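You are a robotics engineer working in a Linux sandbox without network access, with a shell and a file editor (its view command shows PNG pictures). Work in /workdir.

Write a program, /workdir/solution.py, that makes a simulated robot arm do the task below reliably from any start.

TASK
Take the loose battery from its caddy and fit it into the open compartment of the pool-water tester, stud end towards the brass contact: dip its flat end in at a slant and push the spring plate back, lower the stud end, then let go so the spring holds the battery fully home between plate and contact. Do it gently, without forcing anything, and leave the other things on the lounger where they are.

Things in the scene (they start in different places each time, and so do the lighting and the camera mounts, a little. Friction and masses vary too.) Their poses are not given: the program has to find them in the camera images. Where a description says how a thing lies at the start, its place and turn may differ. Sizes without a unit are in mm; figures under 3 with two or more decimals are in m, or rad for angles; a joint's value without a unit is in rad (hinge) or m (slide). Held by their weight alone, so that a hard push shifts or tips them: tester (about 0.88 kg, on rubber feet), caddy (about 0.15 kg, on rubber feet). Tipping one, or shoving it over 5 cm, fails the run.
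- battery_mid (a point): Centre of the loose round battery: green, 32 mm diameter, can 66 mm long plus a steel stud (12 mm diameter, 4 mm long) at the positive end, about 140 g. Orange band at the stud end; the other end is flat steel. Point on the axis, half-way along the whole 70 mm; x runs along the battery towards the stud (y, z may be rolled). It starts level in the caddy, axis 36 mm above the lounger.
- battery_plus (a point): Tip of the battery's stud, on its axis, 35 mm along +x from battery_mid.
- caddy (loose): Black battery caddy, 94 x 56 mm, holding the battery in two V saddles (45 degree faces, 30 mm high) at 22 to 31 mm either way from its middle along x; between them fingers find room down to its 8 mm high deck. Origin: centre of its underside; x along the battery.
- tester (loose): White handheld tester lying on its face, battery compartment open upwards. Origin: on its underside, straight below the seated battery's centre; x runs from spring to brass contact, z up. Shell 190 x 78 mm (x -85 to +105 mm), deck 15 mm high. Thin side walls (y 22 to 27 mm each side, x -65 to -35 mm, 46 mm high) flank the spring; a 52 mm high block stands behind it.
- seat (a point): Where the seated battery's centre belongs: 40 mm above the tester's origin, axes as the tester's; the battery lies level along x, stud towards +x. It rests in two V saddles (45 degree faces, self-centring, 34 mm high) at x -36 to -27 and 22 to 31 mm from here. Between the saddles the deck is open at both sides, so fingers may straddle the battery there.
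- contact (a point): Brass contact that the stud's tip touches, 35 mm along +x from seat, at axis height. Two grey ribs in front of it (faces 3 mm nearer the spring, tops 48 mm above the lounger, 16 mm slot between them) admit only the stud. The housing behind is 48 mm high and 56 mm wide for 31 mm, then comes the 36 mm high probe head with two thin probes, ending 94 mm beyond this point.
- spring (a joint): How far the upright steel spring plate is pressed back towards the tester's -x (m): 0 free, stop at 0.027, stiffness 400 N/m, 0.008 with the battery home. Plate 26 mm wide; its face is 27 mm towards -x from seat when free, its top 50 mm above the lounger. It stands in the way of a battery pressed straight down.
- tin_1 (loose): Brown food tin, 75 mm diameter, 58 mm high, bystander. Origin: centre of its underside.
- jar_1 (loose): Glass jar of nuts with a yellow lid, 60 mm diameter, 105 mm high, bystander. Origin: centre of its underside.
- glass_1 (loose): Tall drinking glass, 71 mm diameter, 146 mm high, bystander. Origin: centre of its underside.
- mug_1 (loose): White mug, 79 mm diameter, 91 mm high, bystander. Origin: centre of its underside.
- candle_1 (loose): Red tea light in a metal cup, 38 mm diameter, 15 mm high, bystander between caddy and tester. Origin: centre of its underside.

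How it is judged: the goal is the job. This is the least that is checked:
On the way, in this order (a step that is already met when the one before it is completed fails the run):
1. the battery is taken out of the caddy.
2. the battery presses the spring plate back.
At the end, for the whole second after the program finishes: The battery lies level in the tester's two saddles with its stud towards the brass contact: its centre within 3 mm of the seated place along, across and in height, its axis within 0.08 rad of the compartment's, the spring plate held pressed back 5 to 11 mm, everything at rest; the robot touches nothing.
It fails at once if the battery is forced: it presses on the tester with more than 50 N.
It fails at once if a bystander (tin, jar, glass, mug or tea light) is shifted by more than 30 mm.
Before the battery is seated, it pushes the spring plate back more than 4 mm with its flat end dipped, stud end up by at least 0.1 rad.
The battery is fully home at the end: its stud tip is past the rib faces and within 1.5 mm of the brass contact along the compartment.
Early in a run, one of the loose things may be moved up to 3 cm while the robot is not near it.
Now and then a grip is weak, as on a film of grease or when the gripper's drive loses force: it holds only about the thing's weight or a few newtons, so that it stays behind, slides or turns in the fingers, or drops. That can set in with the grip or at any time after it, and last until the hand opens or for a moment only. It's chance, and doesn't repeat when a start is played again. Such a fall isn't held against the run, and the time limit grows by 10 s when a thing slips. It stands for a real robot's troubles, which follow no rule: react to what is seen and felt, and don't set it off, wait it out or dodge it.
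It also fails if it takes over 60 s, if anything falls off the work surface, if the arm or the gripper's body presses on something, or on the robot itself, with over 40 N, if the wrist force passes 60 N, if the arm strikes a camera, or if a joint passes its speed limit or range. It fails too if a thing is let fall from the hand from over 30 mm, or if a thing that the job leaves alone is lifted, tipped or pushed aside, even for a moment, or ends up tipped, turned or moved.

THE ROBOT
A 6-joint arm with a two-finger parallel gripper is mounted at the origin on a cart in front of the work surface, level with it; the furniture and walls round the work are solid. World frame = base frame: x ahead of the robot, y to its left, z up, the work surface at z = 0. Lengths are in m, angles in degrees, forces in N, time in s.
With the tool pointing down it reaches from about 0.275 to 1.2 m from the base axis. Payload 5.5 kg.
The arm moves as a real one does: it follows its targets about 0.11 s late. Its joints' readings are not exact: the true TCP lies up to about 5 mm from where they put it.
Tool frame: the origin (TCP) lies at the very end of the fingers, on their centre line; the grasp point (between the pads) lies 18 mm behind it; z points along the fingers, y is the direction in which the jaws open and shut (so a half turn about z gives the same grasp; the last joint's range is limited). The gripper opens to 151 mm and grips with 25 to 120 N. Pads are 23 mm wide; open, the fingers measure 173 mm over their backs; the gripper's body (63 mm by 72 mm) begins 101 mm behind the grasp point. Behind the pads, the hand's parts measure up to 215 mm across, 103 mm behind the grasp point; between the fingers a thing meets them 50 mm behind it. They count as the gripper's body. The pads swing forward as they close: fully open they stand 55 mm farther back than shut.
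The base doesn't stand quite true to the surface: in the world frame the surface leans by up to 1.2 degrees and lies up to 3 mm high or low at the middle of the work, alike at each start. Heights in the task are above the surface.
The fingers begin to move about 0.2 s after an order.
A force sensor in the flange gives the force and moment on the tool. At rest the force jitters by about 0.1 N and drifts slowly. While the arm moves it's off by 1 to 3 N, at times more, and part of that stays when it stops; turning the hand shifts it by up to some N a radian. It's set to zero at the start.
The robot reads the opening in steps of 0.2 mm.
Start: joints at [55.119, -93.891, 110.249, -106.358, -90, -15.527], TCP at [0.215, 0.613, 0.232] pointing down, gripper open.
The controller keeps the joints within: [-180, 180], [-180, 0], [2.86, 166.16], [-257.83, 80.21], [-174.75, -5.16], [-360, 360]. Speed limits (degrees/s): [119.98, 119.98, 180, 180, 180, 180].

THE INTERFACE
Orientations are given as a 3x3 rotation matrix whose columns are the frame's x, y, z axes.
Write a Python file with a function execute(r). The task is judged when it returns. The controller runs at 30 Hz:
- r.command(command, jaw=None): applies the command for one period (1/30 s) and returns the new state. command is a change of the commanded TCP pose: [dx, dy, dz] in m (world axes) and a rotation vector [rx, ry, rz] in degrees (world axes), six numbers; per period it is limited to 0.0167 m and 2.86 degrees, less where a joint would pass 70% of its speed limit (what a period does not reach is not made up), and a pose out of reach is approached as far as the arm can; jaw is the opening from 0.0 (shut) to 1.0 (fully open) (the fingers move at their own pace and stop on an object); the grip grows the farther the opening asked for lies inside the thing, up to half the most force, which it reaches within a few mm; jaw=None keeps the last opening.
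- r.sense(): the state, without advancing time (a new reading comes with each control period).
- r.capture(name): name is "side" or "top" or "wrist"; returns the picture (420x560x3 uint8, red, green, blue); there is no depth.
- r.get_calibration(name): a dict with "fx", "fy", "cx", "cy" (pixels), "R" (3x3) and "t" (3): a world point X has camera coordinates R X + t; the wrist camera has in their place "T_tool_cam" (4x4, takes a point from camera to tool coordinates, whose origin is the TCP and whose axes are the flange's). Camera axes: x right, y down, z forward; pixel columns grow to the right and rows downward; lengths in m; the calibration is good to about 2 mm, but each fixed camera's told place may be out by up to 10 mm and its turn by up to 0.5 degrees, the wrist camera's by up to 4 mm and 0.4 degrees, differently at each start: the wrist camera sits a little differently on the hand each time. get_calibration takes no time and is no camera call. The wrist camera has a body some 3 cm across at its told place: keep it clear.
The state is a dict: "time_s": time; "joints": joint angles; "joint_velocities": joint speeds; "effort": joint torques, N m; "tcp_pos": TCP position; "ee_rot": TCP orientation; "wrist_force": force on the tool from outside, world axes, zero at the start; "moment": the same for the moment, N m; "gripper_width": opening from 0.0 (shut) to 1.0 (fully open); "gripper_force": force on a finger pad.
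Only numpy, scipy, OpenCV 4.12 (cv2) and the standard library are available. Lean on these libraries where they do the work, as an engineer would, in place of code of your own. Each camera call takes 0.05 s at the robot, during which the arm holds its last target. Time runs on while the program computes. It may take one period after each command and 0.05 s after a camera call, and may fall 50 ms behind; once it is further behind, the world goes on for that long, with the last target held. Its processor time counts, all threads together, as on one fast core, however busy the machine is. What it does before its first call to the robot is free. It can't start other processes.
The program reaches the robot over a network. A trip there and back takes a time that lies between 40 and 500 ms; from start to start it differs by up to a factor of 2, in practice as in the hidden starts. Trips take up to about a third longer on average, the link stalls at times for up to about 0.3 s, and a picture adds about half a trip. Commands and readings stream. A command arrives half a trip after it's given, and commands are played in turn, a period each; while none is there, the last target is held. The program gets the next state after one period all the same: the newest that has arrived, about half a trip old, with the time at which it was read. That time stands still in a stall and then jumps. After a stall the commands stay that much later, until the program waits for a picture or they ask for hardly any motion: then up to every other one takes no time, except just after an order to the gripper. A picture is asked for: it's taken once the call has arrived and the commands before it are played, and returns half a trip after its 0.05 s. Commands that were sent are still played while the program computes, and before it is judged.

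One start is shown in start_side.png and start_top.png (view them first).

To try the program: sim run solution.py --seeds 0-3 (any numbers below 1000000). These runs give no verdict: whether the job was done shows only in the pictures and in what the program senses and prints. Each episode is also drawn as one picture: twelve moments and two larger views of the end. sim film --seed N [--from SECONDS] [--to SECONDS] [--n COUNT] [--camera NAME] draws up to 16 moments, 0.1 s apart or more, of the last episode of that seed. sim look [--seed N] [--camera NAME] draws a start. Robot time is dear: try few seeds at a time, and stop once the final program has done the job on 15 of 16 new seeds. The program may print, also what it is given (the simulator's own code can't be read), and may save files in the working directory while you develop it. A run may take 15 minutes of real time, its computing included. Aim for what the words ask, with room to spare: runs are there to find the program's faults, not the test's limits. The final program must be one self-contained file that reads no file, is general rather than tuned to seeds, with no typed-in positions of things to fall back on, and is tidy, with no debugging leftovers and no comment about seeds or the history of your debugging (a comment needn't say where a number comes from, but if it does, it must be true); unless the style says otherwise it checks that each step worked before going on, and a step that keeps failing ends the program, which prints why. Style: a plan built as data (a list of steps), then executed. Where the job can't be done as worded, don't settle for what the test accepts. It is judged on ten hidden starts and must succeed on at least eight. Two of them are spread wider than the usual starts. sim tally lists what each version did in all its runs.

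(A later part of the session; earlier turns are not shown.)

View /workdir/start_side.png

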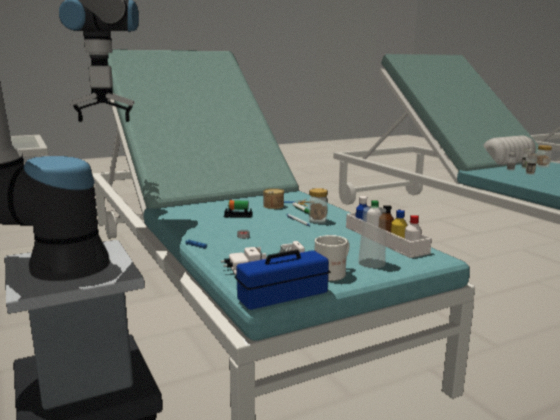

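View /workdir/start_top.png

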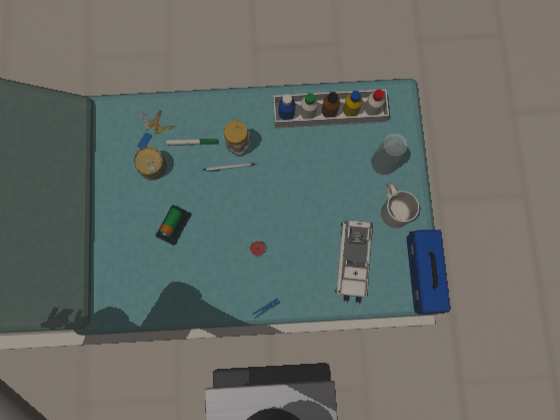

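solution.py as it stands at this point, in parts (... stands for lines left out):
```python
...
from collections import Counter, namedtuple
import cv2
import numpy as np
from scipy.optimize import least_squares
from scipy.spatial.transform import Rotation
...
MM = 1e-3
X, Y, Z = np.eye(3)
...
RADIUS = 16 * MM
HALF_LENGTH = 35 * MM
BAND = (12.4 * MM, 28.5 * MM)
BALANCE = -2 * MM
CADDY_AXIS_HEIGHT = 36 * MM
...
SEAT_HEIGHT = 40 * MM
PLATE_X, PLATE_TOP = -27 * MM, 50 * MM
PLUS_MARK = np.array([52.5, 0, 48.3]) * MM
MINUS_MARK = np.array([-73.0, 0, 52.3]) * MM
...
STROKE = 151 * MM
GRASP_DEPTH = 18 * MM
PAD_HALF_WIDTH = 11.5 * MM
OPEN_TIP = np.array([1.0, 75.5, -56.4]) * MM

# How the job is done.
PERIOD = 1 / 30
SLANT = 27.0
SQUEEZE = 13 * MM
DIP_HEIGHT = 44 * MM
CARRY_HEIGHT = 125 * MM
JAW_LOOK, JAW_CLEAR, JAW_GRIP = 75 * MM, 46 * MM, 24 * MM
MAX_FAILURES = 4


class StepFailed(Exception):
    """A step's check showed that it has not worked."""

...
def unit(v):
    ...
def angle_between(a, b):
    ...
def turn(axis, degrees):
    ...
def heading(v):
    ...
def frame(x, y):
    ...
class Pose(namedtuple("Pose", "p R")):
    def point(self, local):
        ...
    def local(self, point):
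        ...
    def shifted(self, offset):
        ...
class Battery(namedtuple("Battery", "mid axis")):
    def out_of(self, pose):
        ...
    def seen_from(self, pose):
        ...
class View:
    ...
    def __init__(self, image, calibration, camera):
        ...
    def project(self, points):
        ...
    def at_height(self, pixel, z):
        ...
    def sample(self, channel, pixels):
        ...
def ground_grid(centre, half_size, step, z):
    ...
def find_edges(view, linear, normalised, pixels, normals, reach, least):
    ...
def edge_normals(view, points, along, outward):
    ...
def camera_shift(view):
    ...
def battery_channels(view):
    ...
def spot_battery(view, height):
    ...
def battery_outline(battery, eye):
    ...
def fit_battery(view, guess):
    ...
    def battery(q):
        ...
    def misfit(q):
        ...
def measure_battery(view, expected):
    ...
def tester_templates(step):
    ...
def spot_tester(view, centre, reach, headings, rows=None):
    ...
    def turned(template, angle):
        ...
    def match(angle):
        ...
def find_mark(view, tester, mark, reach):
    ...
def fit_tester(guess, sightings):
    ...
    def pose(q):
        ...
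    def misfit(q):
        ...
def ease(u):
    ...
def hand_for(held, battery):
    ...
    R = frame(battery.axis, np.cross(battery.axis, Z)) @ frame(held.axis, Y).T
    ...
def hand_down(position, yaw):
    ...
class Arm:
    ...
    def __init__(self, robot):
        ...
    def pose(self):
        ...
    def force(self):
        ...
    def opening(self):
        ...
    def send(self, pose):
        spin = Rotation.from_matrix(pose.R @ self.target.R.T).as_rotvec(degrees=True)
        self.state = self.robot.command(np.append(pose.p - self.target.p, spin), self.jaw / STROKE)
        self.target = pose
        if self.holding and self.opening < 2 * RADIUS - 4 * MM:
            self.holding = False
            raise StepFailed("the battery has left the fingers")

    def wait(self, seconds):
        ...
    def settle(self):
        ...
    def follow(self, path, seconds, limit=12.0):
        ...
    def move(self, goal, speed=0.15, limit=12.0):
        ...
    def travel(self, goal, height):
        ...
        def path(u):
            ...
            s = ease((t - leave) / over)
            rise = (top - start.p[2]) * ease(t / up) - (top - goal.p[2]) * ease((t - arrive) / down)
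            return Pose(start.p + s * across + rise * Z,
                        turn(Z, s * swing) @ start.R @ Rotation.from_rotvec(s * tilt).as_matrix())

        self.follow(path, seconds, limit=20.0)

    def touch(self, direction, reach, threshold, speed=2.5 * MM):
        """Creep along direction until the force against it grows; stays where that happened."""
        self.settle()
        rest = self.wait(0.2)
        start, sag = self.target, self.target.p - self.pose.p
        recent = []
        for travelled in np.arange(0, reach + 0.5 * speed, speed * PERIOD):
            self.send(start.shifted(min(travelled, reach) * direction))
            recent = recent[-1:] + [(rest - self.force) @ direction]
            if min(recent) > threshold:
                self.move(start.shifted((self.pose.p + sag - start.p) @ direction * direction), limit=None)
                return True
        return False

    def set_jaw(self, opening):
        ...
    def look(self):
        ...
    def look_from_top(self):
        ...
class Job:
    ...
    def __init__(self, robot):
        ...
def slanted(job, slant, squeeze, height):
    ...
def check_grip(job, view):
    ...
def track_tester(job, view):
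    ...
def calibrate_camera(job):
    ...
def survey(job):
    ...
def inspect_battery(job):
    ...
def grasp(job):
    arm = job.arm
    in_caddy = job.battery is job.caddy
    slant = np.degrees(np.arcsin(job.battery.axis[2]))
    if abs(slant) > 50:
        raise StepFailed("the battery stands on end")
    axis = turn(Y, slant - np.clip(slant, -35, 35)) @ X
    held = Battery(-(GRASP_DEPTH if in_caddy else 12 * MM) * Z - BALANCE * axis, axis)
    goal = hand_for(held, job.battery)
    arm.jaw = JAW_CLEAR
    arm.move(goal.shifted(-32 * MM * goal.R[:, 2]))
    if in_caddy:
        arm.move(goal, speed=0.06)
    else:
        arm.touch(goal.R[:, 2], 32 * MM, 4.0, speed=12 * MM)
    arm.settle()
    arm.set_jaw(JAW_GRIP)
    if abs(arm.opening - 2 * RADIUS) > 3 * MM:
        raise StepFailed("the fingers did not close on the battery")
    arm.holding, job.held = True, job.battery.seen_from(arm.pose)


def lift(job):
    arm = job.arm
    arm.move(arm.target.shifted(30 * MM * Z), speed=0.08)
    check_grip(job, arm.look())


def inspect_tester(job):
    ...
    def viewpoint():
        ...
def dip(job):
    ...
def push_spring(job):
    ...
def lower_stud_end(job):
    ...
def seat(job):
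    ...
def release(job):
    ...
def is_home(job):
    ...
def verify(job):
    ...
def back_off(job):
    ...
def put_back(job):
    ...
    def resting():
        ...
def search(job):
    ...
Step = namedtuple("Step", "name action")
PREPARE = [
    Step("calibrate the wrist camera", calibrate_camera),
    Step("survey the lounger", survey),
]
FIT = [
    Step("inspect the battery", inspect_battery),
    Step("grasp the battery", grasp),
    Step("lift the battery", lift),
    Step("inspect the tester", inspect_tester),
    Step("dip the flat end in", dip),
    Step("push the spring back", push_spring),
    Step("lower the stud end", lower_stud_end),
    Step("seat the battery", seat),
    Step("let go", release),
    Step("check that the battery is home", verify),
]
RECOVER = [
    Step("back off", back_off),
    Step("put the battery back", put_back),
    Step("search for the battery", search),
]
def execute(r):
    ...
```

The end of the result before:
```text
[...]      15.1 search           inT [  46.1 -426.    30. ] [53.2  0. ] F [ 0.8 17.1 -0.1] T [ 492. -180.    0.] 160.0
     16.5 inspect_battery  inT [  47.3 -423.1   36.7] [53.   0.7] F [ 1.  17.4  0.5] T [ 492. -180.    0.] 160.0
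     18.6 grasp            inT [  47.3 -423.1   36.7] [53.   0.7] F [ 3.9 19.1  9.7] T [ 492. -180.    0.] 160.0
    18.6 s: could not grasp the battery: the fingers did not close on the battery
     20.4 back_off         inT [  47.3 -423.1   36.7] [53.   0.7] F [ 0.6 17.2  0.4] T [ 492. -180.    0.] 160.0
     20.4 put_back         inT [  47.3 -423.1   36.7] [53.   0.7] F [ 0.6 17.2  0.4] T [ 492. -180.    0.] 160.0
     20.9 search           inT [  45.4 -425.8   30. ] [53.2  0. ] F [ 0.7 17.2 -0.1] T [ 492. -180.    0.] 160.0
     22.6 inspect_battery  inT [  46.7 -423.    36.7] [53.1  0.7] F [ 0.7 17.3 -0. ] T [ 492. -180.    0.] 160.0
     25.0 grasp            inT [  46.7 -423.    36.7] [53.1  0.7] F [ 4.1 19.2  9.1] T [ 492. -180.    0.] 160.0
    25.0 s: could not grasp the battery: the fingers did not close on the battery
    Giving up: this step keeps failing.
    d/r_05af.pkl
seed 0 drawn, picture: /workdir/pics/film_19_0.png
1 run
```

```bash
cd /workdir; cat > lg.py <<'E'
import pickle,sys,numpy as np
np.set_printoptions(precision=2,suppress=True,linewidth=200)
d=pickle.load(open(sys.argv[1],'rb')); a,b=map(float,sys.argv[2:4]); k=int(sys.argv[4]) if len(sys.argv)>4 else 1
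p,R=[i[1] for i in d['info'] if i[1]][-1]
for n,s in [x for x in d['log'] if a<=x[1]['time_s']<=b][::k]:
    print(f"{s['time_s']:.2f} {n[:8]}",(s['tcp_pos']-p)@R*1e3,s['wrist_force']@R,(s['moment']@R),round(s['gripper_width']*151,1),round(s['gripper_force'],1))
E
python3 lg.py d/r_05af.pkl 5.8 7.6
```

```text
5.81 grasp [  48.03 -425.28   37.1 ] [ 0.62 17.12  0.4 ] [ 0.57 -0.01 -0.12] 46.0 0.0
5.85 grasp [  48.05 -425.24   34.72] [ 0.52 17.44  0.08] [ 0.58  0.   -0.13] 46.0 0.0
5.88 grasp [  48.08 -425.21   32.81] [ 0.4  17.93  0.76] [ 0.58  0.   -0.13] 46.0 0.0
5.92 grasp [  48.1  -425.18   30.48] [ 0.3  17.34  0.82] [ 0.58 -0.01 -0.13] 46.0 0.0
5.96 grasp [  48.12 -425.16   28.67] [ 0.47 17.29  0.32] [ 0.59 -0.01 -0.14] 46.0 0.0
5.99 grasp [  48.15 -425.13   26.94] [ 0.51 16.62  0.23] [ 0.58 -0.   -0.13] 46.0 0.0
6.01 grasp [  48.16 -425.12   26.12] [ 0.88 16.91  0.25] [ 0.58 -0.02 -0.13] 46.0 0.0
6.04 grasp [  48.18 -425.1    24.58] [ 0.47 17.43  0.18] [ 0.59 -0.02 -0.14] 46.0 0.0
6.09 grasp [  48.21 -425.06   22.54] [ 0.62 17.03 -0.37] [ 0.56 -0.   -0.14] 46.0 0.0
6.12 grasp [  48.23 -425.04   21.4 ] [ 0.86 17.28 -0.16] [ 0.58  0.01 -0.13] 46.0 0.0
6.16 grasp [  48.24 -425.03   20.45] [ 1.   17.35  0.04] [ 0.58  0.   -0.12] 46.0 0.0
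6.17 grasp [  48.25 -425.02   20.05] [ 0.87 17.51  0.32] [ 0.58  0.01 -0.13] 46.0 0.0
6.21 grasp [  48.26 -425.01   19.41] [ 0.7 17.7 -0.1] [ 0.59  0.01 -0.13] 46.0 0.0
6.26 grasp [  48.27 -425.     18.85] [ 0.77 17.64 -0.08] [ 0.58  0.01 -0.13] 46.0 0.0
6.28 grasp [  48.26 -425.     18.71] [ 1.02 17.56 -0.19] [ 0.58 -0.01 -0.11] 46.0 0.0
6.33 grasp [  48.24 -425.02   18.61] [ 0.68 17.58  0.25] [ 0.58 -0.02 -0.13] 46.0 0.0
6.35 grasp [  48.21 -425.03   18.6 ] [ 0.69 17.26  0.28] [ 0.57 -0.02 -0.13] 46.0 0.0
6.38 grasp [  48.2  -425.04   18.58] [ 0.68 17.32  0.11] [ 0.58  0.01 -0.13] 46.0 0.0
6.42 grasp [  48.17 -425.05   18.59] [ 0.76 17.42  0.03] [ 0.58 -0.01 -0.13] 46.0 0.0
6.45 grasp [  48.17 -425.05   18.59] [ 0.75 17.32  0.19] [ 0.57  0.   -0.12] 46.0 0.0
6.49 grasp [  48.17 -425.06   18.59] [ 0.62 17.31  0.07] [ 0.57 -0.02 -0.14] 46.0 0.0
6.53 grasp [  48.17 -425.06   18.59] [ 0.74 17.36  0.07] [ 0.57 -0.02 -0.13] 46.0 0.0
6.56 grasp [  48.16 -425.06   18.6 ] [ 0.61 17.47  0.06] [ 0.58 -0.01 -0.14] 46.0 0.0
6.58 grasp [  48.16 -425.06   18.6 ] [ 0.6  17.28  0.31] [ 0.57 -0.   -0.12] 46.0 0.0
6.61 grasp [  48.16 -425.06   18.6 ] [ 0.63 17.18  0.03] [ 0.58 -0.   -0.13] 46.0 0.0
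6.64 grasp [  48.16 -425.06   18.6 ] [ 0.55 17.39  0.2 ] [ 0.57  0.02 -0.14] 43.4 0.0
6.69 grasp [  48.16 -425.06   18.6 ] [ 0.73 17.35  0.18] [ 0.58 -0.02 -0.13] 35.6 0.0
6.72 grasp [  48.2  -425.09   18.59] [ 1.73 18.94 13.28] [ 1.3  -0.21 -0.14] 30.8 24.8
6.75 grasp [  47.94 -425.14   18.89] [ 4.29 19.06 12.59] [ 1.41 -1.55 -0.15] 29.0 59.5
6.78 grasp [  47.92 -425.19   18.99] [ 4.75 19.23  9.7 ] [ 1.34 -1.43 -0.16] 29.0 59.6
6.83 grasp [  47.93 -425.19   19.  ] [ 4.2  19.09  9.28] [ 1.3  -1.32 -0.16] 29.0 59.6
6.86 grasp [  47.93 -425.19   19.  ] [ 4.45 19.26  9.13] [ 1.3  -1.3  -0.16] 29.0 59.6
6.88 grasp [  47.93 -425.2    19.  ] [ 4.25 19.29  9.1 ] [ 1.28 -1.3  -0.15] 29.0 59.6
6.89 grasp [  47.93 -425.19   19.  ] [ 4.11 19.26  9.31] [ 1.28 -1.29 -0.15] 29.0 59.6
6.96 back_off [  47.93 -425.19   19.  ] [ 4.27 19.12  9.01] [ 1.27 -1.28 -0.16] 29.0 59.6
6.98 back_off [  47.93 -425.19   19.  ] [ 4.29 19.11  9.14] [ 1.27 -1.27 -0.17] 29.0 59.6
7.02 back_off [  47.93 -425.19   19.  ] [ 4.27 19.13  9.05] [ 1.27 -1.29 -0.16] 29.0 59.6
7.06 back_off [  47.92 -425.19   19.  ] [ 4.17 19.07  9.04] [ 1.27 -1.28 -0.16] 29.0 59.6
7.09 back_off [  47.93 -425.19   19.  ] [ 4.38 19.08  8.99] [ 1.27 -1.27 -0.16] 29.0 59.6
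7.12 back_off [  47.92 -425.19   19.  ] [ 4.2  19.32  9.05] [ 1.26 -1.29 -0.15] 29.0 59.6
7.15 back_off [  47.93 -425.19   19.  ] [ 4.3  19.19  8.96] [ 1.27 -1.29 -0.15] 29.0 59.6
7.18 back_off [  47.93 -425.19   19.  ] [ 4.39 19.09  9.12] [ 1.27 -1.28 -0.17] 29.0 59.6
7.21 back_off [  47.93 -425.19   19.  ] [ 4.32 19.21  9.1 ] [ 1.26 -1.28 -0.15] 29.0 59.6
7.23 back_off [  47.92 -425.19   19.  ] [ 4.17 19.07  9.11] [ 1.27 -1.28 -0.17] 29.0 59.6
7.27 back_off [  47.94 -425.2    18.98] [ 1.23 16.92 -0.23] [ 0.5  -0.02 -0.13] 30.8 26.1
7.32 back_off [  48.09 -425.11   18.74] [ 0.87 17.58  0.09] [ 0.6  -0.03 -0.13] 38.1 0.0
7.35 back_off [  48.14 -425.08   18.67] [ 0.77 17.37  0.37] [ 0.59 -0.02 -0.13] 43.4 0.0
7.38 back_off [  48.15 -425.07   18.64] [ 0.58 17.43  0.1 ] [ 0.59 -0.01 -0.14] 45.6 0.0
7.42 back_off [  48.16 -425.06   18.62] [ 0.97 17.57  0.  ] [ 0.58 -0.02 -0.13] 46.0 0.0
7.45 back_off [  48.16 -425.06   18.61] [ 0.67 17.6   0.25] [ 0.58 -0.02 -0.13] 46.0 0.0
7.48 back_off [  48.16 -425.06   18.61] [ 0.73 17.48  0.05] [ 0.6  -0.01 -0.13] 46.0 0.0
7.53 back_off [  48.16 -425.06   18.6 ] [ 0.75 17.56  0.11] [ 0.59 -0.01 -0.13] 46.0 0.0
7.56 back_off [  48.17 -425.06   18.6 ] [ 0.65 17.63  0.08] [ 0.58  0.   -0.14] 46.0 0.0
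7.58 back_off [  48.16 -425.06   18.6 ] [ 0.76 17.48  0.09] [ 0.58  0.   -0.13] 46.0 0.0
7.60 back_off [  48.17 -425.06   18.62] [ 0.74 17.59  0.06] [ 0.57  0.01 -0.14] 46.0 0.0
```

```bash
cd /workdir; python3 - <<'E'
s=open('solution.py').read()
s=s.replace("46 * MM, 24 * MM","46 * MM, 20 * MM\nHELD_OPENING = (25 * MM, 34 * MM)  # the pads give a little under the grip")
s=s.replace("self.opening < 2 * RADIUS - 4 * MM","self.opening < HELD_OPENING[0]")
s=s.replace("if abs(arm.opening - 2 * RADIUS) > 3 * MM:","if not HELD_OPENING[0] < arm.opening < HELD_OPENING[1]:")
s=s.replace("speed=2.5 * MM):","speed=1.5 * MM):")
open('solution.py','w').write(s)
E
cat solution.py harness.py > dev.py; sim run dev.py --seeds 0
```

```text
seed 0: stopped at 60.00 s: out of time (60.0 s, 0.05 s of it while the program computed)
  peaks (forces smoothed over 0.04 s; joint_speed as a share of its limit): {'wrist_N': 16.44, 'joint_speed': 0.57}
  printed:
      0.0 calibrate_camera
      0.0 survey           inT [  46.3 -430.2   36. ] [53.1  0. ] F [0. 0. 0.] T [ 492. -180.    0.] 160.0
      4.8 inspect_battery  inT [  48.9 -423.4   36.7] [53.   0.7] F [ 0.8 17.6  0.2] T [ 492. -180.    0.] 160.0
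      6.9 grasp            held [  2.2   0.2 -17.6] [ 0. -0.] w 29.0 g 60 inT [  49.1 -423.2   36.3] [53.   0.7] F [ 4.  19.1  9.1] T [ 492. -180.    0.] 160.0
      7.5 lift             held [  2.2   0.2 -17.6] [ 0. -0.] w 29.0 g 61 inT [  49.2 -423.2   37.6] [53.   0.7] F [ 0.8 16.9  1.7] T [ 492. -180.    0.] 160.0
    7.5 s: could not lift the battery: the hand met something
      8.8 back_off         held [  2.2   0.2 -17.6] [ 0. -0.] w 29.0 g 61 inT [  49.2 -423.2   92.6] [53.   0.7] F [-0.2 17.2 -1.2] T [ 492. -180.    0.] 160.0
     13.8 put_back         inT [  48.9 -423.4   36.7] [53.   0.7] F [ 1.1 18.   0.7] T [ 492. -180.    0.] 160.0
     14.4 search           inT [  47.6 -425.    30. ] [53.  0.] F [ 1.  17.4  0.4] T [ 492. -180.    0.] 160.0
     15.9 inspect_battery  inT [  48.5 -422.1   36.6] [53.   0.6] F [ 0.4 17.3  0. ] T [ 492. -180.    0.] 160.0
     18.1 grasp            held [  2.2   0.2 -17.6] [ 0. -0.] w 29.0 g 60 inT [  48.7 -421.9   36.2] [53.   0.6] F [ 3.8 19.4  8.8] T [ 492. -180.    0.] 160.0
     18.9 lift             held [  2.2   0.2 -17.6] [ 0. -0.] w 29.0 g 61 inT [  48.7 -422.    46.9] [53.   0.6] F [ 0.2 17.3 -0.5] T [ 492. -180.    0.] 160.0
    18.9 s: could not lift the battery: the hand met something
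     19.9 back_off         held [  2.2   0.2 -17.6] [ 0. -0.] w 29.0 g 61 inT [  48.7 -422.    92.6] [53.   0.6] F [ 0.9 17.5 -1.1] T [ 492. -180.    0.] 160.0
     25.1 put_back         inT [  48.5 -422.1   36.6] [53.   0.6] F [ 0.7 17.3 -0.8] T [ 492. -180.    0.] 160.0
     26.0 search           inT [  47.1 -423.9   30. ] [53.1  0. ] F [ 0.7 17.5  0.7] T [ 492. -180.    0.] 160.0
     27.7 inspect_battery  inT [  48.  -421.1   36.2] [53.1  0.3] F [ 0.7 17.3  0.2] T [ 492. -180.    0.] 160.0
     30.0 grasp            held [  2.2   0.2 -17.6] [ 0. -0.] w 29.0 g 60 inT [  48.2 -420.9   35.8] [53.1  0.3] F [ 4.1 19.1  9.1] T [ 492. -180.    0.] 160.0
     30.7 lift             held [  2.2   0.2 -17.6] [ 0. -0.] w 29.0 g 61 inT [  48.2 -420.9   38.6] [53.1  0.3] F [ 1.7 17.3 -1.5] T [ 492. -180.    0.] 160.0
    30.7 s: could not lift the battery: the hand met something
     31.8 back_off         held [  2.2   0.2 -17.6] [ 0. -0.] w 29.0 g 61 inT [  48.2 -420.9   92.6] [53.1  0.3] F [ 0.2 16.9 -1. ] T [ 492. -180.    0.] 160.0
     37.1 put_back         inT [  48.  -421.1   36.2] [53.1  0.3] F [ 0.6 18.2  0.6] T [ 492. -180.    0.] 160.0
     37.7 search           inT [  46.6 -422.9   30. ] [53.2  0. ] F [ 0.4 17.6  0.3] T [ 492. -180.    0.] 160.0
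     39.2 inspect_battery  inT [  47.6 -420.1   36.3] [53.1  0.1] F [ 0.9 17.1  0.1] T [ 492. -180.    0.] 160.0
     41.3 grasp            held [  2.2   0.1 -17.6] [ 0. -0.] w 29.0 g 60 inT [  47.7 -419.9   35.9] [53.1  0.1] F [ 4.  18.9  9.2] T [ 492. -180.    0.] 160.0
     42.5 lift             held [  1.5  -0.  -16.4] [-0.1  0.8] w 29.0 g 61 inT [  47.3 -420.5   64.7] [53.1 -0.7] F [ 0.5 17.4 -1.3] T [ 492. -180.    0.] 160.0
     46.5 inspect_tester   held [  1.2  -0.  -15.9] [-0.1  0.9] w 29.0 g 61 inT [-23.3   0.6 101. ] [-0.5 26.1] F [7.  9.6 2.9] T [ 490.4 -203.5   -0.9] 160.6
     48.5 dip              held [  1.2  -0.  -16. ] [-0.   1.1] w 29.0 g 61 inT [ 9.7  0.5 59.9] [-0.  25.9] F [ 7.1 10.3  3.5] T [ 489.2 -202.5   -0.9] 160.6
     52.9 push_spring      held [  1.6  -0.  -16.5] [-0.   0.9] w 29.0 g 61 inT [-5.8  0.  60.2] [-0. 26.] F [11.9 10.8  7.3] T [ 490.6 -203.1   -0.9] 160.6
     56.3 lower_stud_end   held [  1.5  -0.1 -16.3] [-0.1  0.9] w 29.0 g 61 inT [-4.1  0.  42.8] [ 0. -0.] F [11.9 10.1 -0.1] T [ 490.6 -203.1   -0.9] 160.6
     59.9 seat             held [  1.5  -0.1 -16.3] [-0.1  0.9] w 29.0 g 61 inT [-2.5 -0.  42.1] [ 0. -0.] F [10.5  9.7 -0.2] T [ 490.6 -203.1   -0.9] 160.6
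seed 0 drawn, picture: /workdir/pics/film_20_0.png
1 run
```

```bash
cd /workdir; python3 lg.py d/r_05af.pkl 48.5 60 3; cat > pics.py <<'E'
import pickle,sys,numpy as np,cv2
d=pickle.load(open(sys.argv[1],'rb')); P=[p for p in d['pics'] if p[1]=='wrist'][int(sys.argv[2]):][:12]
full=len(sys.argv)>3
O=[]
for n,_,im,s in P:
    o=im[...,::-1].copy() if full else cv2.resize(im[90:370,200:365,::-1],None,fx=2.4,fy=2.4,interpolation=cv2.INTER_CUBIC)
    cv2.putText(o,f"{n} {s['time_s']:.1f}",(5,20),0,.6,(0,255,255)); O.append(o)
while len(O)%4: O.append(O[0]*0)
cv2.imwrite('m.png',np.vstack([np.hstack(O[i:i+4]) for i in range(0,len(O),4)]))
E
python3 pics.py d/r_05af.pkl -8
```

View /workdir/m.png

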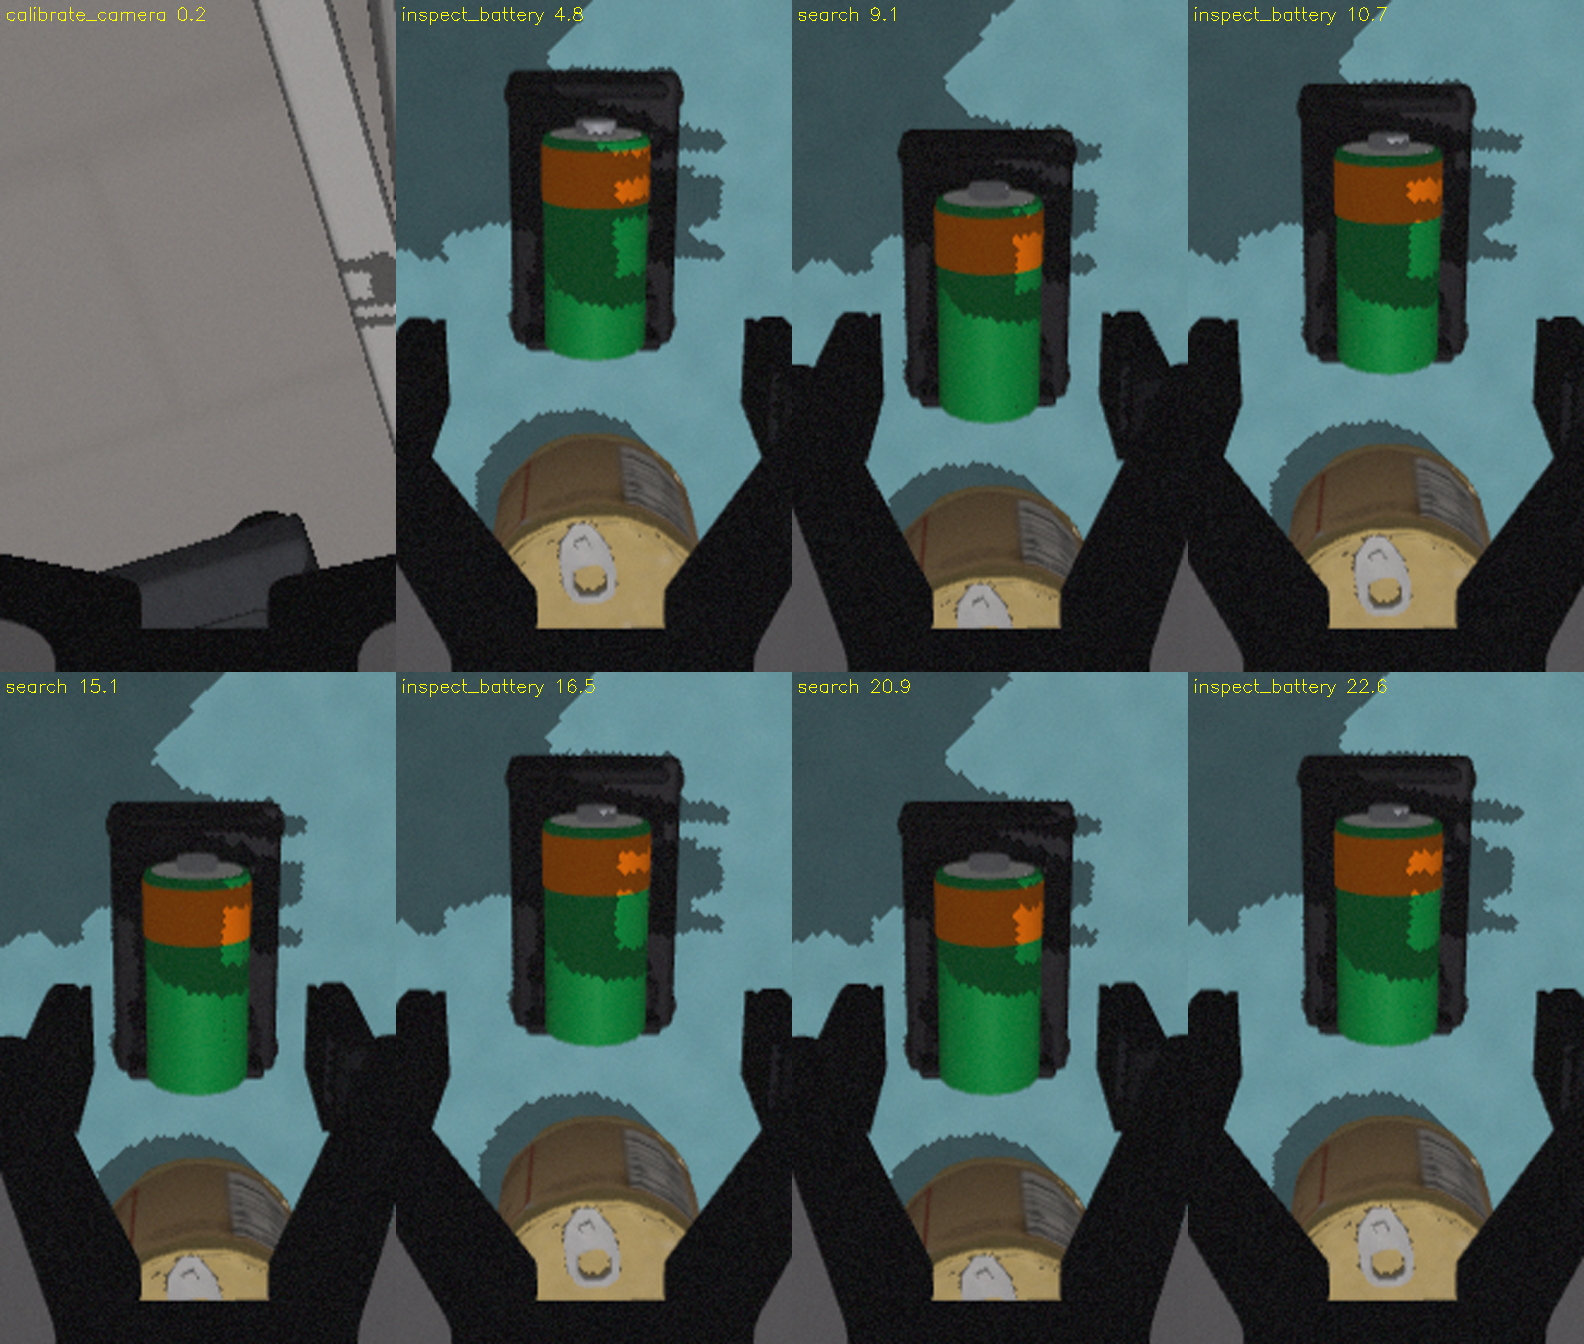

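```bash
cd /workdir; sed -i 's/arm.move(arm.target.shifted(30 \* MM \* Z), speed=0.08)/arm.move(arm.target.shifted(30 * MM * Z), speed=0.08, limit=25.0)/' solution.py; cat solution.py harness.py > dev.py; sim run dev.py --seeds 0; python3 lg.py d/r_05af.pkl 12 60 4; python3 pics.py d/r_05af.pkl 2
```

View /workdir/m.png

```text
seed 0: ran (30.98 s, 0.12 s of it while the program computed)
  peaks (forces smoothed over 0.04 s; joint_speed as a share of its limit): {'wrist_N': 13.68, 'joint_speed': 0.56}
  printed:
      0.0 calibrate_camera
      0.0 survey           inT [  46.3 -430.2   36. ] [53.1  0. ] F [0. 0. 0.] T [ 492. -180.    0.] 160.0
      4.8 inspect_battery  inT [  48.9 -423.3   36.8] [53.   0.7] F [ 0.8 17.6  0.3] T [ 492. -180.    0.] 160.0
      6.9 grasp            held [  2.2   0.2 -17.6] [ 0. -0.] w 29.0 g 60 inT [  49.1 -423.2   36.4] [53.   0.7] F [ 4.  19.2  9.1] T [ 492. -180.    0.] 160.0
      8.0 lift             held [  1.1  -0.  -15.8] [-0.1  1.4] w 29.0 g 61 inT [  48.5 -424.1   64.6] [53.  -0.6] F [ 0.7 17.1 -1.4] T [ 492. -180.    0.] 160.0
     12.0 inspect_tester   held [  0.9  -0.  -15.5] [-0.1  1.5] w 29.0 g 61 inT [-23.7  -0.  101.5] [-0.2 26.2] F [6.6 9.7 3. ] T [ 490.3 -203.9   -1.2] 160.2
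     14.0 dip              held [  0.8  -0.  -15.5] [-0.1  1.7] w 29.0 g 61 inT [ 9.7  0.6 59.8] [-0.  25.9] F [ 6.7 10.2  3.4] T [ 489.  -202.8   -1.2] 160.2
     18.4 push_spring      held [  1.1  -0.  -15.9] [-0.   1.6] w 29.0 g 61 inT [-5.8 -0.  60. ] [ 0.  25.9] F [12.  11.2  7. ] T [ 490.3 -203.3   -1.2] 160.2
     21.8 lower_stud_end   held [  1.2  -0.1 -16. ] [-0.1  1.5] w 29.0 g 61 inT [-3.9  0.  43.1] [0.1 0.1] F [12.1  8.7  2.1] T [ 490.3 -203.3   -1.2] 160.2
     27.5 seat             held [  1.2  -0.1 -16. ] [-0.1  1.5] w 29.0 g 61 inT [-0.7  0.  42.1] [0. 0.] F [ 4.4  7.5 -0.4] T [ 490.3 -203.3   -1.2] 160.2
     28.9 release          inT [-0.5 -0.2 42.2] [ 0. -0.] F [ 7.6 10.4 -1.5] T [ 490.3 -203.3   -1.2] 160.2
     29.6 verify           inT [ 0.1  0.4 43.5] [0.3 0.1] F [ 7.5 10.1 -0.2] T [ 490.3 -203.3   -1.2] 160.2
    The battery is home.
    d/r_05af.pkl
seed 0 drawn, picture: /workdir/pics/film_21_0.png
1 run
12.04 dip [-17.05   0.45  87.37] [6.64 9.8  3.18] [0.35 1.46 0.13] 29.0 60.6
12.18 dip [-17.04   0.45  87.37] [6.55 9.72 3.19] [0.33 1.49 0.14] 29.0 60.6
12.32 dip [-14.98   0.52  86.16] [6.33 9.53 3.73] [0.35 1.53 0.13] 29.0 60.6
12.46 dip [-7.79  0.52 82.1 ] [6.79 9.89 3.97] [0.35 1.52 0.14] 29.0 60.6
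12.57 dip [ 0.9   0.52 77.24] [7.08 8.89 3.28] [0.35 1.45 0.13] 29.0 60.6
12.71 dip [11.77  0.47 71.18] [ 7.04 10.54  3.27] [0.35 1.4  0.13] 29.0 60.6
12.85 dip [17.27  0.44 68.11] [ 7.38 10.19  3.19] [0.34 1.38 0.13] 29.0 60.6
12.97 dip [17.75  0.5  66.94] [ 6.27 10.26  3.77] [0.35 1.44 0.13] 29.0 60.6
13.12 dip [17.74  0.52 63.51] [ 6.9  10.17  4.  ] [0.37 1.42 0.13] 29.0 60.6
13.25 dip [17.78  0.51 59.21] [ 6.95 10.1   3.25] [0.36 1.43 0.14] 29.0 60.6
13.38 dip [17.78  0.51 54.55] [6.92 9.67 3.17] [0.35 1.44 0.13] 29.0 60.6
13.53 dip [17.83  0.5  49.4 ] [7.15 9.8  3.24] [0.35 1.45 0.13] 29.0 60.6
13.64 dip [17.87  0.49 46.79] [ 6.8  10.5   2.75] [0.36 1.47 0.13] 29.0 60.6
13.99 push_spr [17.8   0.51 45.77] [ 6.66 10.13  3.47] [0.35 1.45 0.14] 29.0 60.6
14.14 push_spr [17.8   0.51 45.77] [ 6.62 10.03  3.17] [0.35 1.45 0.12] 29.0 60.6
14.28 push_spr [17.79  0.51 45.78] [ 6.85 10.03  3.31] [0.35 1.45 0.13] 29.0 60.6
14.42 push_spr [17.58  0.45 45.77] [6.82 9.87 3.48] [0.36 1.42 0.12] 29.0 60.6
14.56 push_spr [16.37  0.42 45.78] [ 7.01 10.34  3.32] [0.36 1.41 0.12] 29.0 60.6
14.69 push_spr [14.12  0.35 45.79] [ 7.08 10.01  3.04] [0.35 1.44 0.13] 29.0 60.6
14.82 push_spr [11.23  0.24 45.8 ] [ 8.41 10.38  3.8 ] [0.44 1.   0.18] 29.0 60.6
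14.96 push_spr [ 8.22  0.13 45.81] [ 9.48 10.72  4.43] [0.57 0.54 0.24] 29.0 60.6
15.09 push_spr [ 5.56  0.03 45.81] [10.68 11.01  5.08] [0.7  0.09 0.29] 29.0 60.7
15.22 push_spr [ 3.71 -0.03 45.81] [10.96 11.31  5.49] [ 0.77 -0.2   0.34] 29.0 60.6
15.36 push_spr [ 2.99 -0.06 45.82] [11.02 11.54  5.27] [ 0.77 -0.31  0.34] 29.0 60.6
15.48 push_spr [ 2.92 -0.06 45.82] [11.47 11.31  5.44] [ 0.72 -0.33  0.3 ] 29.0 60.6
15.62 push_spr [ 2.92 -0.07 45.82] [11.17 11.6   5.43] [ 0.78 -0.34  0.34] 29.0 60.6
15.75 push_spr [ 2.92 -0.07 45.82] [11.17 11.6   5.18] [ 0.78 -0.34  0.35] 29.0 60.6
15.89 push_spr [ 2.92 -0.07 45.83] [11.16 11.56  5.33] [ 0.79 -0.34  0.35] 29.0 60.6
16.01 push_spr [ 2.92 -0.07 45.82] [11.26 11.45  5.34] [ 0.77 -0.32  0.34] 29.0 60.6
16.13 push_spr [ 2.92 -0.07 45.82] [11.33 11.59  5.38] [ 0.78 -0.32  0.32] 29.0 60.6
16.27 push_spr [ 2.92 -0.07 45.82] [11.3  11.52  5.4 ] [ 0.78 -0.34  0.35] 29.0 60.6
16.73 push_spr [ 2.92 -0.08 45.82] [11.26 11.42  5.22] [ 0.78 -0.33  0.34] 29.0 60.6
16.86 push_spr [ 2.89 -0.07 45.81] [11.3  11.52  5.49] [ 0.78 -0.36  0.34] 29.0 60.6
16.99 push_spr [ 1.76 -0.08 45.58] [11.44 11.22  6.58] [ 0.61 -0.65  0.26] 29.0 60.7
17.12 push_spr [ 1.39 -0.06 45.52] [11.8  10.88  7.08] [ 0.61 -0.76  0.27] 29.0 60.7
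17.26 push_spr [ 1.36 -0.04 45.52] [11.85 11.13  7.08] [ 0.71 -0.78  0.31] 29.0 60.7
17.38 push_spr [ 1.35 -0.04 45.52] [11.78 11.29  6.95] [ 0.73 -0.79  0.31] 29.0 60.7
17.52 push_spr [ 1.35 -0.04 45.52] [11.97 11.26  7.  ] [ 0.72 -0.78  0.32] 29.0 60.7
17.64 push_spr [ 1.35 -0.04 45.52] [11.81 11.33  6.94] [ 0.72 -0.78  0.31] 29.0 60.7
17.79 push_spr [ 1.34 -0.04 45.53] [11.96 11.3   6.78] [ 0.72 -0.77  0.32] 29.0 60.7
17.93 push_spr [ 1.35 -0.04 45.52] [11.97 11.23  6.86] [ 0.73 -0.78  0.32] 29.0 60.7
18.30 push_spr [ 1.35 -0.04 45.52] [11.67 11.28  6.93] [ 0.73 -0.77  0.32] 29.0 60.7
18.38 lower_st [ 1.35 -0.04 45.52] [12.04 11.21  6.97] [ 0.72 -0.77  0.3 ] 29.0 60.7
18.55 lower_st [ 1.35 -0.04 45.52] [11.84 11.2   6.91] [ 0.72 -0.78  0.31] 29.0 60.7
18.70 lower_st [ 1.41 -0.05 45.52] [11.84 11.24  7.28] [ 0.7  -0.85  0.3 ] 29.0 60.8
18.82 lower_st [ 1.36 -0.05 45.38] [11.98 10.32  7.44] [ 0.49 -0.86  0.22] 29.0 60.8
18.97 lower_st [ 1.31 -0.06 44.96] [11.72 10.55  7.13] [ 0.5  -0.87  0.21] 29.0 60.8
19.10 lower_st [ 1.24 -0.08 44.08] [11.67 10.5   7.19] [ 0.48 -0.88  0.19] 29.0 60.8
19.22 lower_st [ 1.01 -0.07 43.  ] [12.14 10.25  7.23] [ 0.49 -0.94  0.18] 29.0 60.8
19.37 lower_st [ 0.64 -0.07 41.17] [12.08 10.91  5.5 ] [ 0.51 -1.03  0.15] 29.0 60.8
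19.48 lower_st [ 0.28 -0.09 39.59] [12.27 10.65  5.3 ] [ 0.49 -1.1   0.14] 29.0 60.8
19.63 lower_st [-0.4  -0.11 37.09] [12.57  9.87  4.64] [ 0.47 -1.2   0.09] 29.0 60.8
19.75 lower_st [-1.02 -0.12 35.19] [12.62 10.68  3.9 ] [ 0.47 -1.32  0.08] 29.0 60.8
19.90 lower_st [-1.82 -0.14 32.82] [12.83 10.74  3.03] [ 0.44 -1.43  0.06] 29.0 60.8
20.02 lower_st [-2.43 -0.16 31.01] [12.2  10.27  2.03] [ 0.42 -1.51  0.03] 29.0 60.8
20.17 lower_st [-3.03 -0.19 29.26] [12.02 10.52  1.65] [ 0.4  -1.64  0.02] 29.0 60.8
20.30 lower_st [-3.48 -0.21 28.01] [12.39  9.67  1.7 ] [ 0.27 -1.78  0.02] 29.0 60.8
20.43 lower_st [-3.88 -0.22 27.25] [12.09  9.41  1.93] [ 0.11 -1.84  0.02] 29.0 60.9
20.56 lower_st [-3.97 -0.26 26.85] [12.18  9.02  2.2 ] [ 0.   -1.91  0.03] 29.0 61.0
20.70 lower_st [-4.03 -0.27 26.78] [12.35  8.63  2.03] [-0.11 -2.01  0.02] 29.0 61.0
20.82 lower_st [-4.05 -0.28 26.77] [12.33  8.8   2.24] [-0.14 -2.01  0.02] 29.0 61.0
20.94 lower_st [-4.06 -0.27 26.77] [12.35  8.73  2.25] [-0.13 -2.04  0.03] 29.0 61.0
21.10 lower_st [-4.06 -0.28 26.77] [12.52  8.63  2.34] [-0.13 -2.03  0.02] 29.0 61.0
21.22 lower_st [-4.06 -0.27 26.78] [12.18  8.7   2.28] [-0.11 -2.04  0.02] 29.0 61.0
21.34 lower_st [-4.06 -0.27 26.77] [12.35  8.76  2.22] [-0.1  -2.03  0.03] 29.0 61.0
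21.48 lower_st [-4.06 -0.27 26.77] [12.46  8.64  2.26] [-0.1  -2.04  0.02] 29.0 61.0
21.89 seat [-4.06 -0.27 26.77] [12.49  8.68  1.97] [-0.09 -2.02  0.03] 29.0 61.0
22.02 seat [-4.06 -0.27 26.76] [12.15  8.64  2.26] [-0.1  -1.98  0.01] 29.0 61.0
22.15 seat [-3.9  -0.25 26.56] [10.55  7.86  3.47] [-0.4  -1.22  0.04] 29.0 61.1
22.15 seat [-3.9  -0.25 26.56] [10.55  7.86  3.47] [-0.4  -1.22  0.04] 29.0 61.1
22.42 seat [-3.44 -0.34 26.1 ] [9.21 5.86 5.62] [-1.17 -0.68  0.1 ] 29.0 61.4
22.56 seat [-3.45 -0.34 26.11] [9.12 5.94 5.55] [-1.17 -0.69  0.11] 29.0 61.4
22.68 seat [-3.45 -0.34 26.1 ] [9.16 6.08 5.52] [-1.18 -0.7   0.09] 29.0 61.4
22.82 seat [-3.45 -0.33 26.1 ] [9.19 5.62 5.35] [-1.17 -0.69  0.1 ] 29.0 61.4
22.93 seat [-3.44 -0.34 26.1 ] [9.17 5.73 5.68] [-1.16 -0.71  0.09] 29.0 61.4
23.08 seat [-3.44 -0.33 26.1 ] [9.34 5.81 5.47] [-1.16 -0.7   0.1 ] 29.0 61.4
23.19 seat [-3.44 -0.33 26.1 ] [9.22 5.96 5.77] [-1.14 -0.71  0.1 ] 29.0 61.4
23.36 seat [-3.44 -0.33 26.1 ] [9.22 5.91 5.66] [-1.13 -0.7   0.1 ] 29.0 61.4
23.49 seat [-3.44 -0.33 26.1 ] [9.15 5.71 5.61] [-1.13 -0.71  0.09] 29.0 61.4
23.61 seat [-3.44 -0.33 26.1 ] [9.34 5.88 5.55] [-1.13 -0.71  0.1 ] 29.0 61.4
23.76 seat [-3.44 -0.33 26.1 ] [9.21 5.95 5.59] [-1.12 -0.73  0.1 ] 29.0 61.4
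23.89 seat [-3.44 -0.32 26.  ] [10.19  5.74  6.99] [-1.19 -1.06  0.09] 29.0 61.6
24.02 seat [-3.44 -0.31 25.86] [11.55  5.19  8.92] [-1.35 -1.47  0.09] 29.0 61.8
24.06 seat [-3.45 -0.32 25.82] [11.63  5.1   9.41] [-1.45 -1.57  0.09] 29.0 61.9
24.06 seat [-3.45 -0.32 25.82] [11.63  5.1   9.41] [-1.45 -1.57  0.09] 29.0 61.9
24.43 seat [-3.48 -0.34 25.72] [11.96  4.85 10.87] [-1.55 -1.78  0.16] 29.0 62.1
24.50 seat [-3.45 -0.36 25.84] [10.16  5.41  6.86] [-1.41 -1.05  0.1 ] 29.0 61.6
24.68 seat [-3.31 -0.41 26.06] [9.38 5.6  3.55] [-1.23 -0.71  0.1 ] 29.0 61.1
24.82 seat [-3.29 -0.41 26.07] [9.12 5.69 3.37] [-1.21 -0.62  0.1 ] 29.0 61.1
24.93 seat [-3.29 -0.41 26.06] [9.27 5.7  3.51] [-1.19 -0.64  0.1 ] 29.0 61.1
25.07 seat [-3.28 -0.41 26.06] [9.13 5.85 3.51] [-1.19 -0.64  0.09] 29.0 61.1
25.22 seat [-3.28 -0.4  26.06] [9.13 5.84 3.58] [-1.18 -0.63  0.1 ] 29.0 61.1
25.35 seat [-3.29 -0.4  26.06] [9.31 5.94 3.43] [-1.2  -0.65  0.1 ] 29.0 61.1
25.47 seat [-3.28 -0.4  26.06] [9.16 5.82 3.48] [-1.19 -0.64  0.1 ] 29.0 61.1
25.62 seat [-3.28 -0.4  26.06] [9.15 5.95 3.53] [-1.16 -0.65  0.1 ] 29.0 61.1
25.76 seat [-3.28 -0.4  26.06] [9.2  5.76 3.51] [-1.17 -0.64  0.1 ] 29.0 61.1
25.78 seat [-3.28 -0.4  26.06] [9.12 5.64 3.57] [-1.16 -0.64  0.09] 29.0 61.1
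26.02 seat [-3.23 -0.4  26.06] [9.4  5.85 3.66] [-1.16 -0.65  0.09] 29.0 61.1
26.15 seat [-3.13 -0.4  26.06] [9.01 6.14 3.5 ] [-1.16 -0.62  0.09] 29.0 61.1
26.28 seat [-2.79 -0.4  26.06] [9.32 5.93 3.43] [-1.18 -0.66  0.11] 29.0 61.1
26.42 seat [-2.58 -0.4  26.06] [9.13 6.21 3.38] [-1.16 -0.69  0.1 ] 29.0 61.1
26.56 seat [-2.38 -0.4  26.07] [9.16 5.85 3.29] [-1.16 -0.62  0.09] 29.0 61.1
26.69 seat [-2.19 -0.4  26.07] [9.15 6.14 3.29] [-1.16 -0.63  0.09] 29.0 61.1
26.82 seat [-2.   -0.4  26.07] [8.79 6.5  3.12] [-1.14 -0.52  0.09] 29.0 61.1
26.92 seat [-1.86 -0.4  26.07] [8.95 6.34 3.1 ] [-1.14 -0.6   0.1 ] 29.0 61.1
26.92 seat [-1.86 -0.4  26.07] [8.95 6.34 3.1 ] [-1.14 -0.6   0.1 ] 29.0 61.1
27.22 seat [-1.59 -0.4  26.08] [8.3  6.27 2.6 ] [-1.15 -0.38  0.09] 29.0 61.0
27.36 seat [-1.48 -0.39 26.12] [5.54 6.18 0.46] [-1.17  0.69  0.09] 29.0 60.8
27.47 seat [-1.35 -0.3  26.18] [ 4.74  7.51 -0.34] [-0.6   0.99  0.05] 29.0 60.7
27.62 release [-1.26 -0.23 26.21] [5.35 7.81 0.03] [-0.44  0.79  0.02] 29.0 60.7
27.76 release [-1.39 -0.27 26.1 ] [10.31  7.19  4.44] [-0.68 -1.14  0.05] 29.0 61.3
27.88 release [-1.39 -0.28 26.07] [10.71  7.37  4.7 ] [-0.66 -1.28  0.04] 29.0 61.3
28.02 release [-1.37 -0.28 26.04] [ 7.98  9.48 -1.5 ] [ 0.15 -0.36  0.01] 31.6 8.7
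28.15 release [-1.5  -0.08 26.07] [ 7.25 10.07  0.04] [ 0.37 -0.17 -0.03] 45.8 0.0
28.27 release [-1.5  -0.07 26.07] [7.45 9.91 0.03] [ 0.37 -0.19 -0.02] 46.0 0.0
28.42 release [-1.38 -0.12 26.93] [ 7.93 10.17 -0.05] [ 0.36 -0.18 -0.03] 46.0 0.0
28.42 release [-1.38 -0.12 26.93] [ 7.93 10.17 -0.05] [ 0.36 -0.18 -0.03] 46.0 0.0
28.68 release [-1.77  0.01 38.83] [7.46 9.72 0.63] [ 0.36 -0.19 -0.04] 46.0 0.0
28.80 release [-1.47 -0.08 39.6 ] [ 7.45  9.96 -1.47] [ 0.36 -0.17 -0.03] 46.0 0.0
28.94 verify [-1.31 -0.14 49.2 ] [7.37 9.49 0.42] [ 0.37 -0.17 -0.04] 46.0 0.0
29.08 verify [-1.6  -0.04 61.63] [7.6  9.95 0.8 ] [ 0.37 -0.19 -0.04] 46.0 0.0
29.22 verify [-1.71 -0.   69.19] [ 7.2  10.4   0.44] [ 0.35 -0.2  -0.02] 46.0 0.0
29.36 verify [-1.65 -0.03 71.07] [ 7.42 10.11  0.11] [ 0.36 -0.18 -0.03] 46.0 0.0
```

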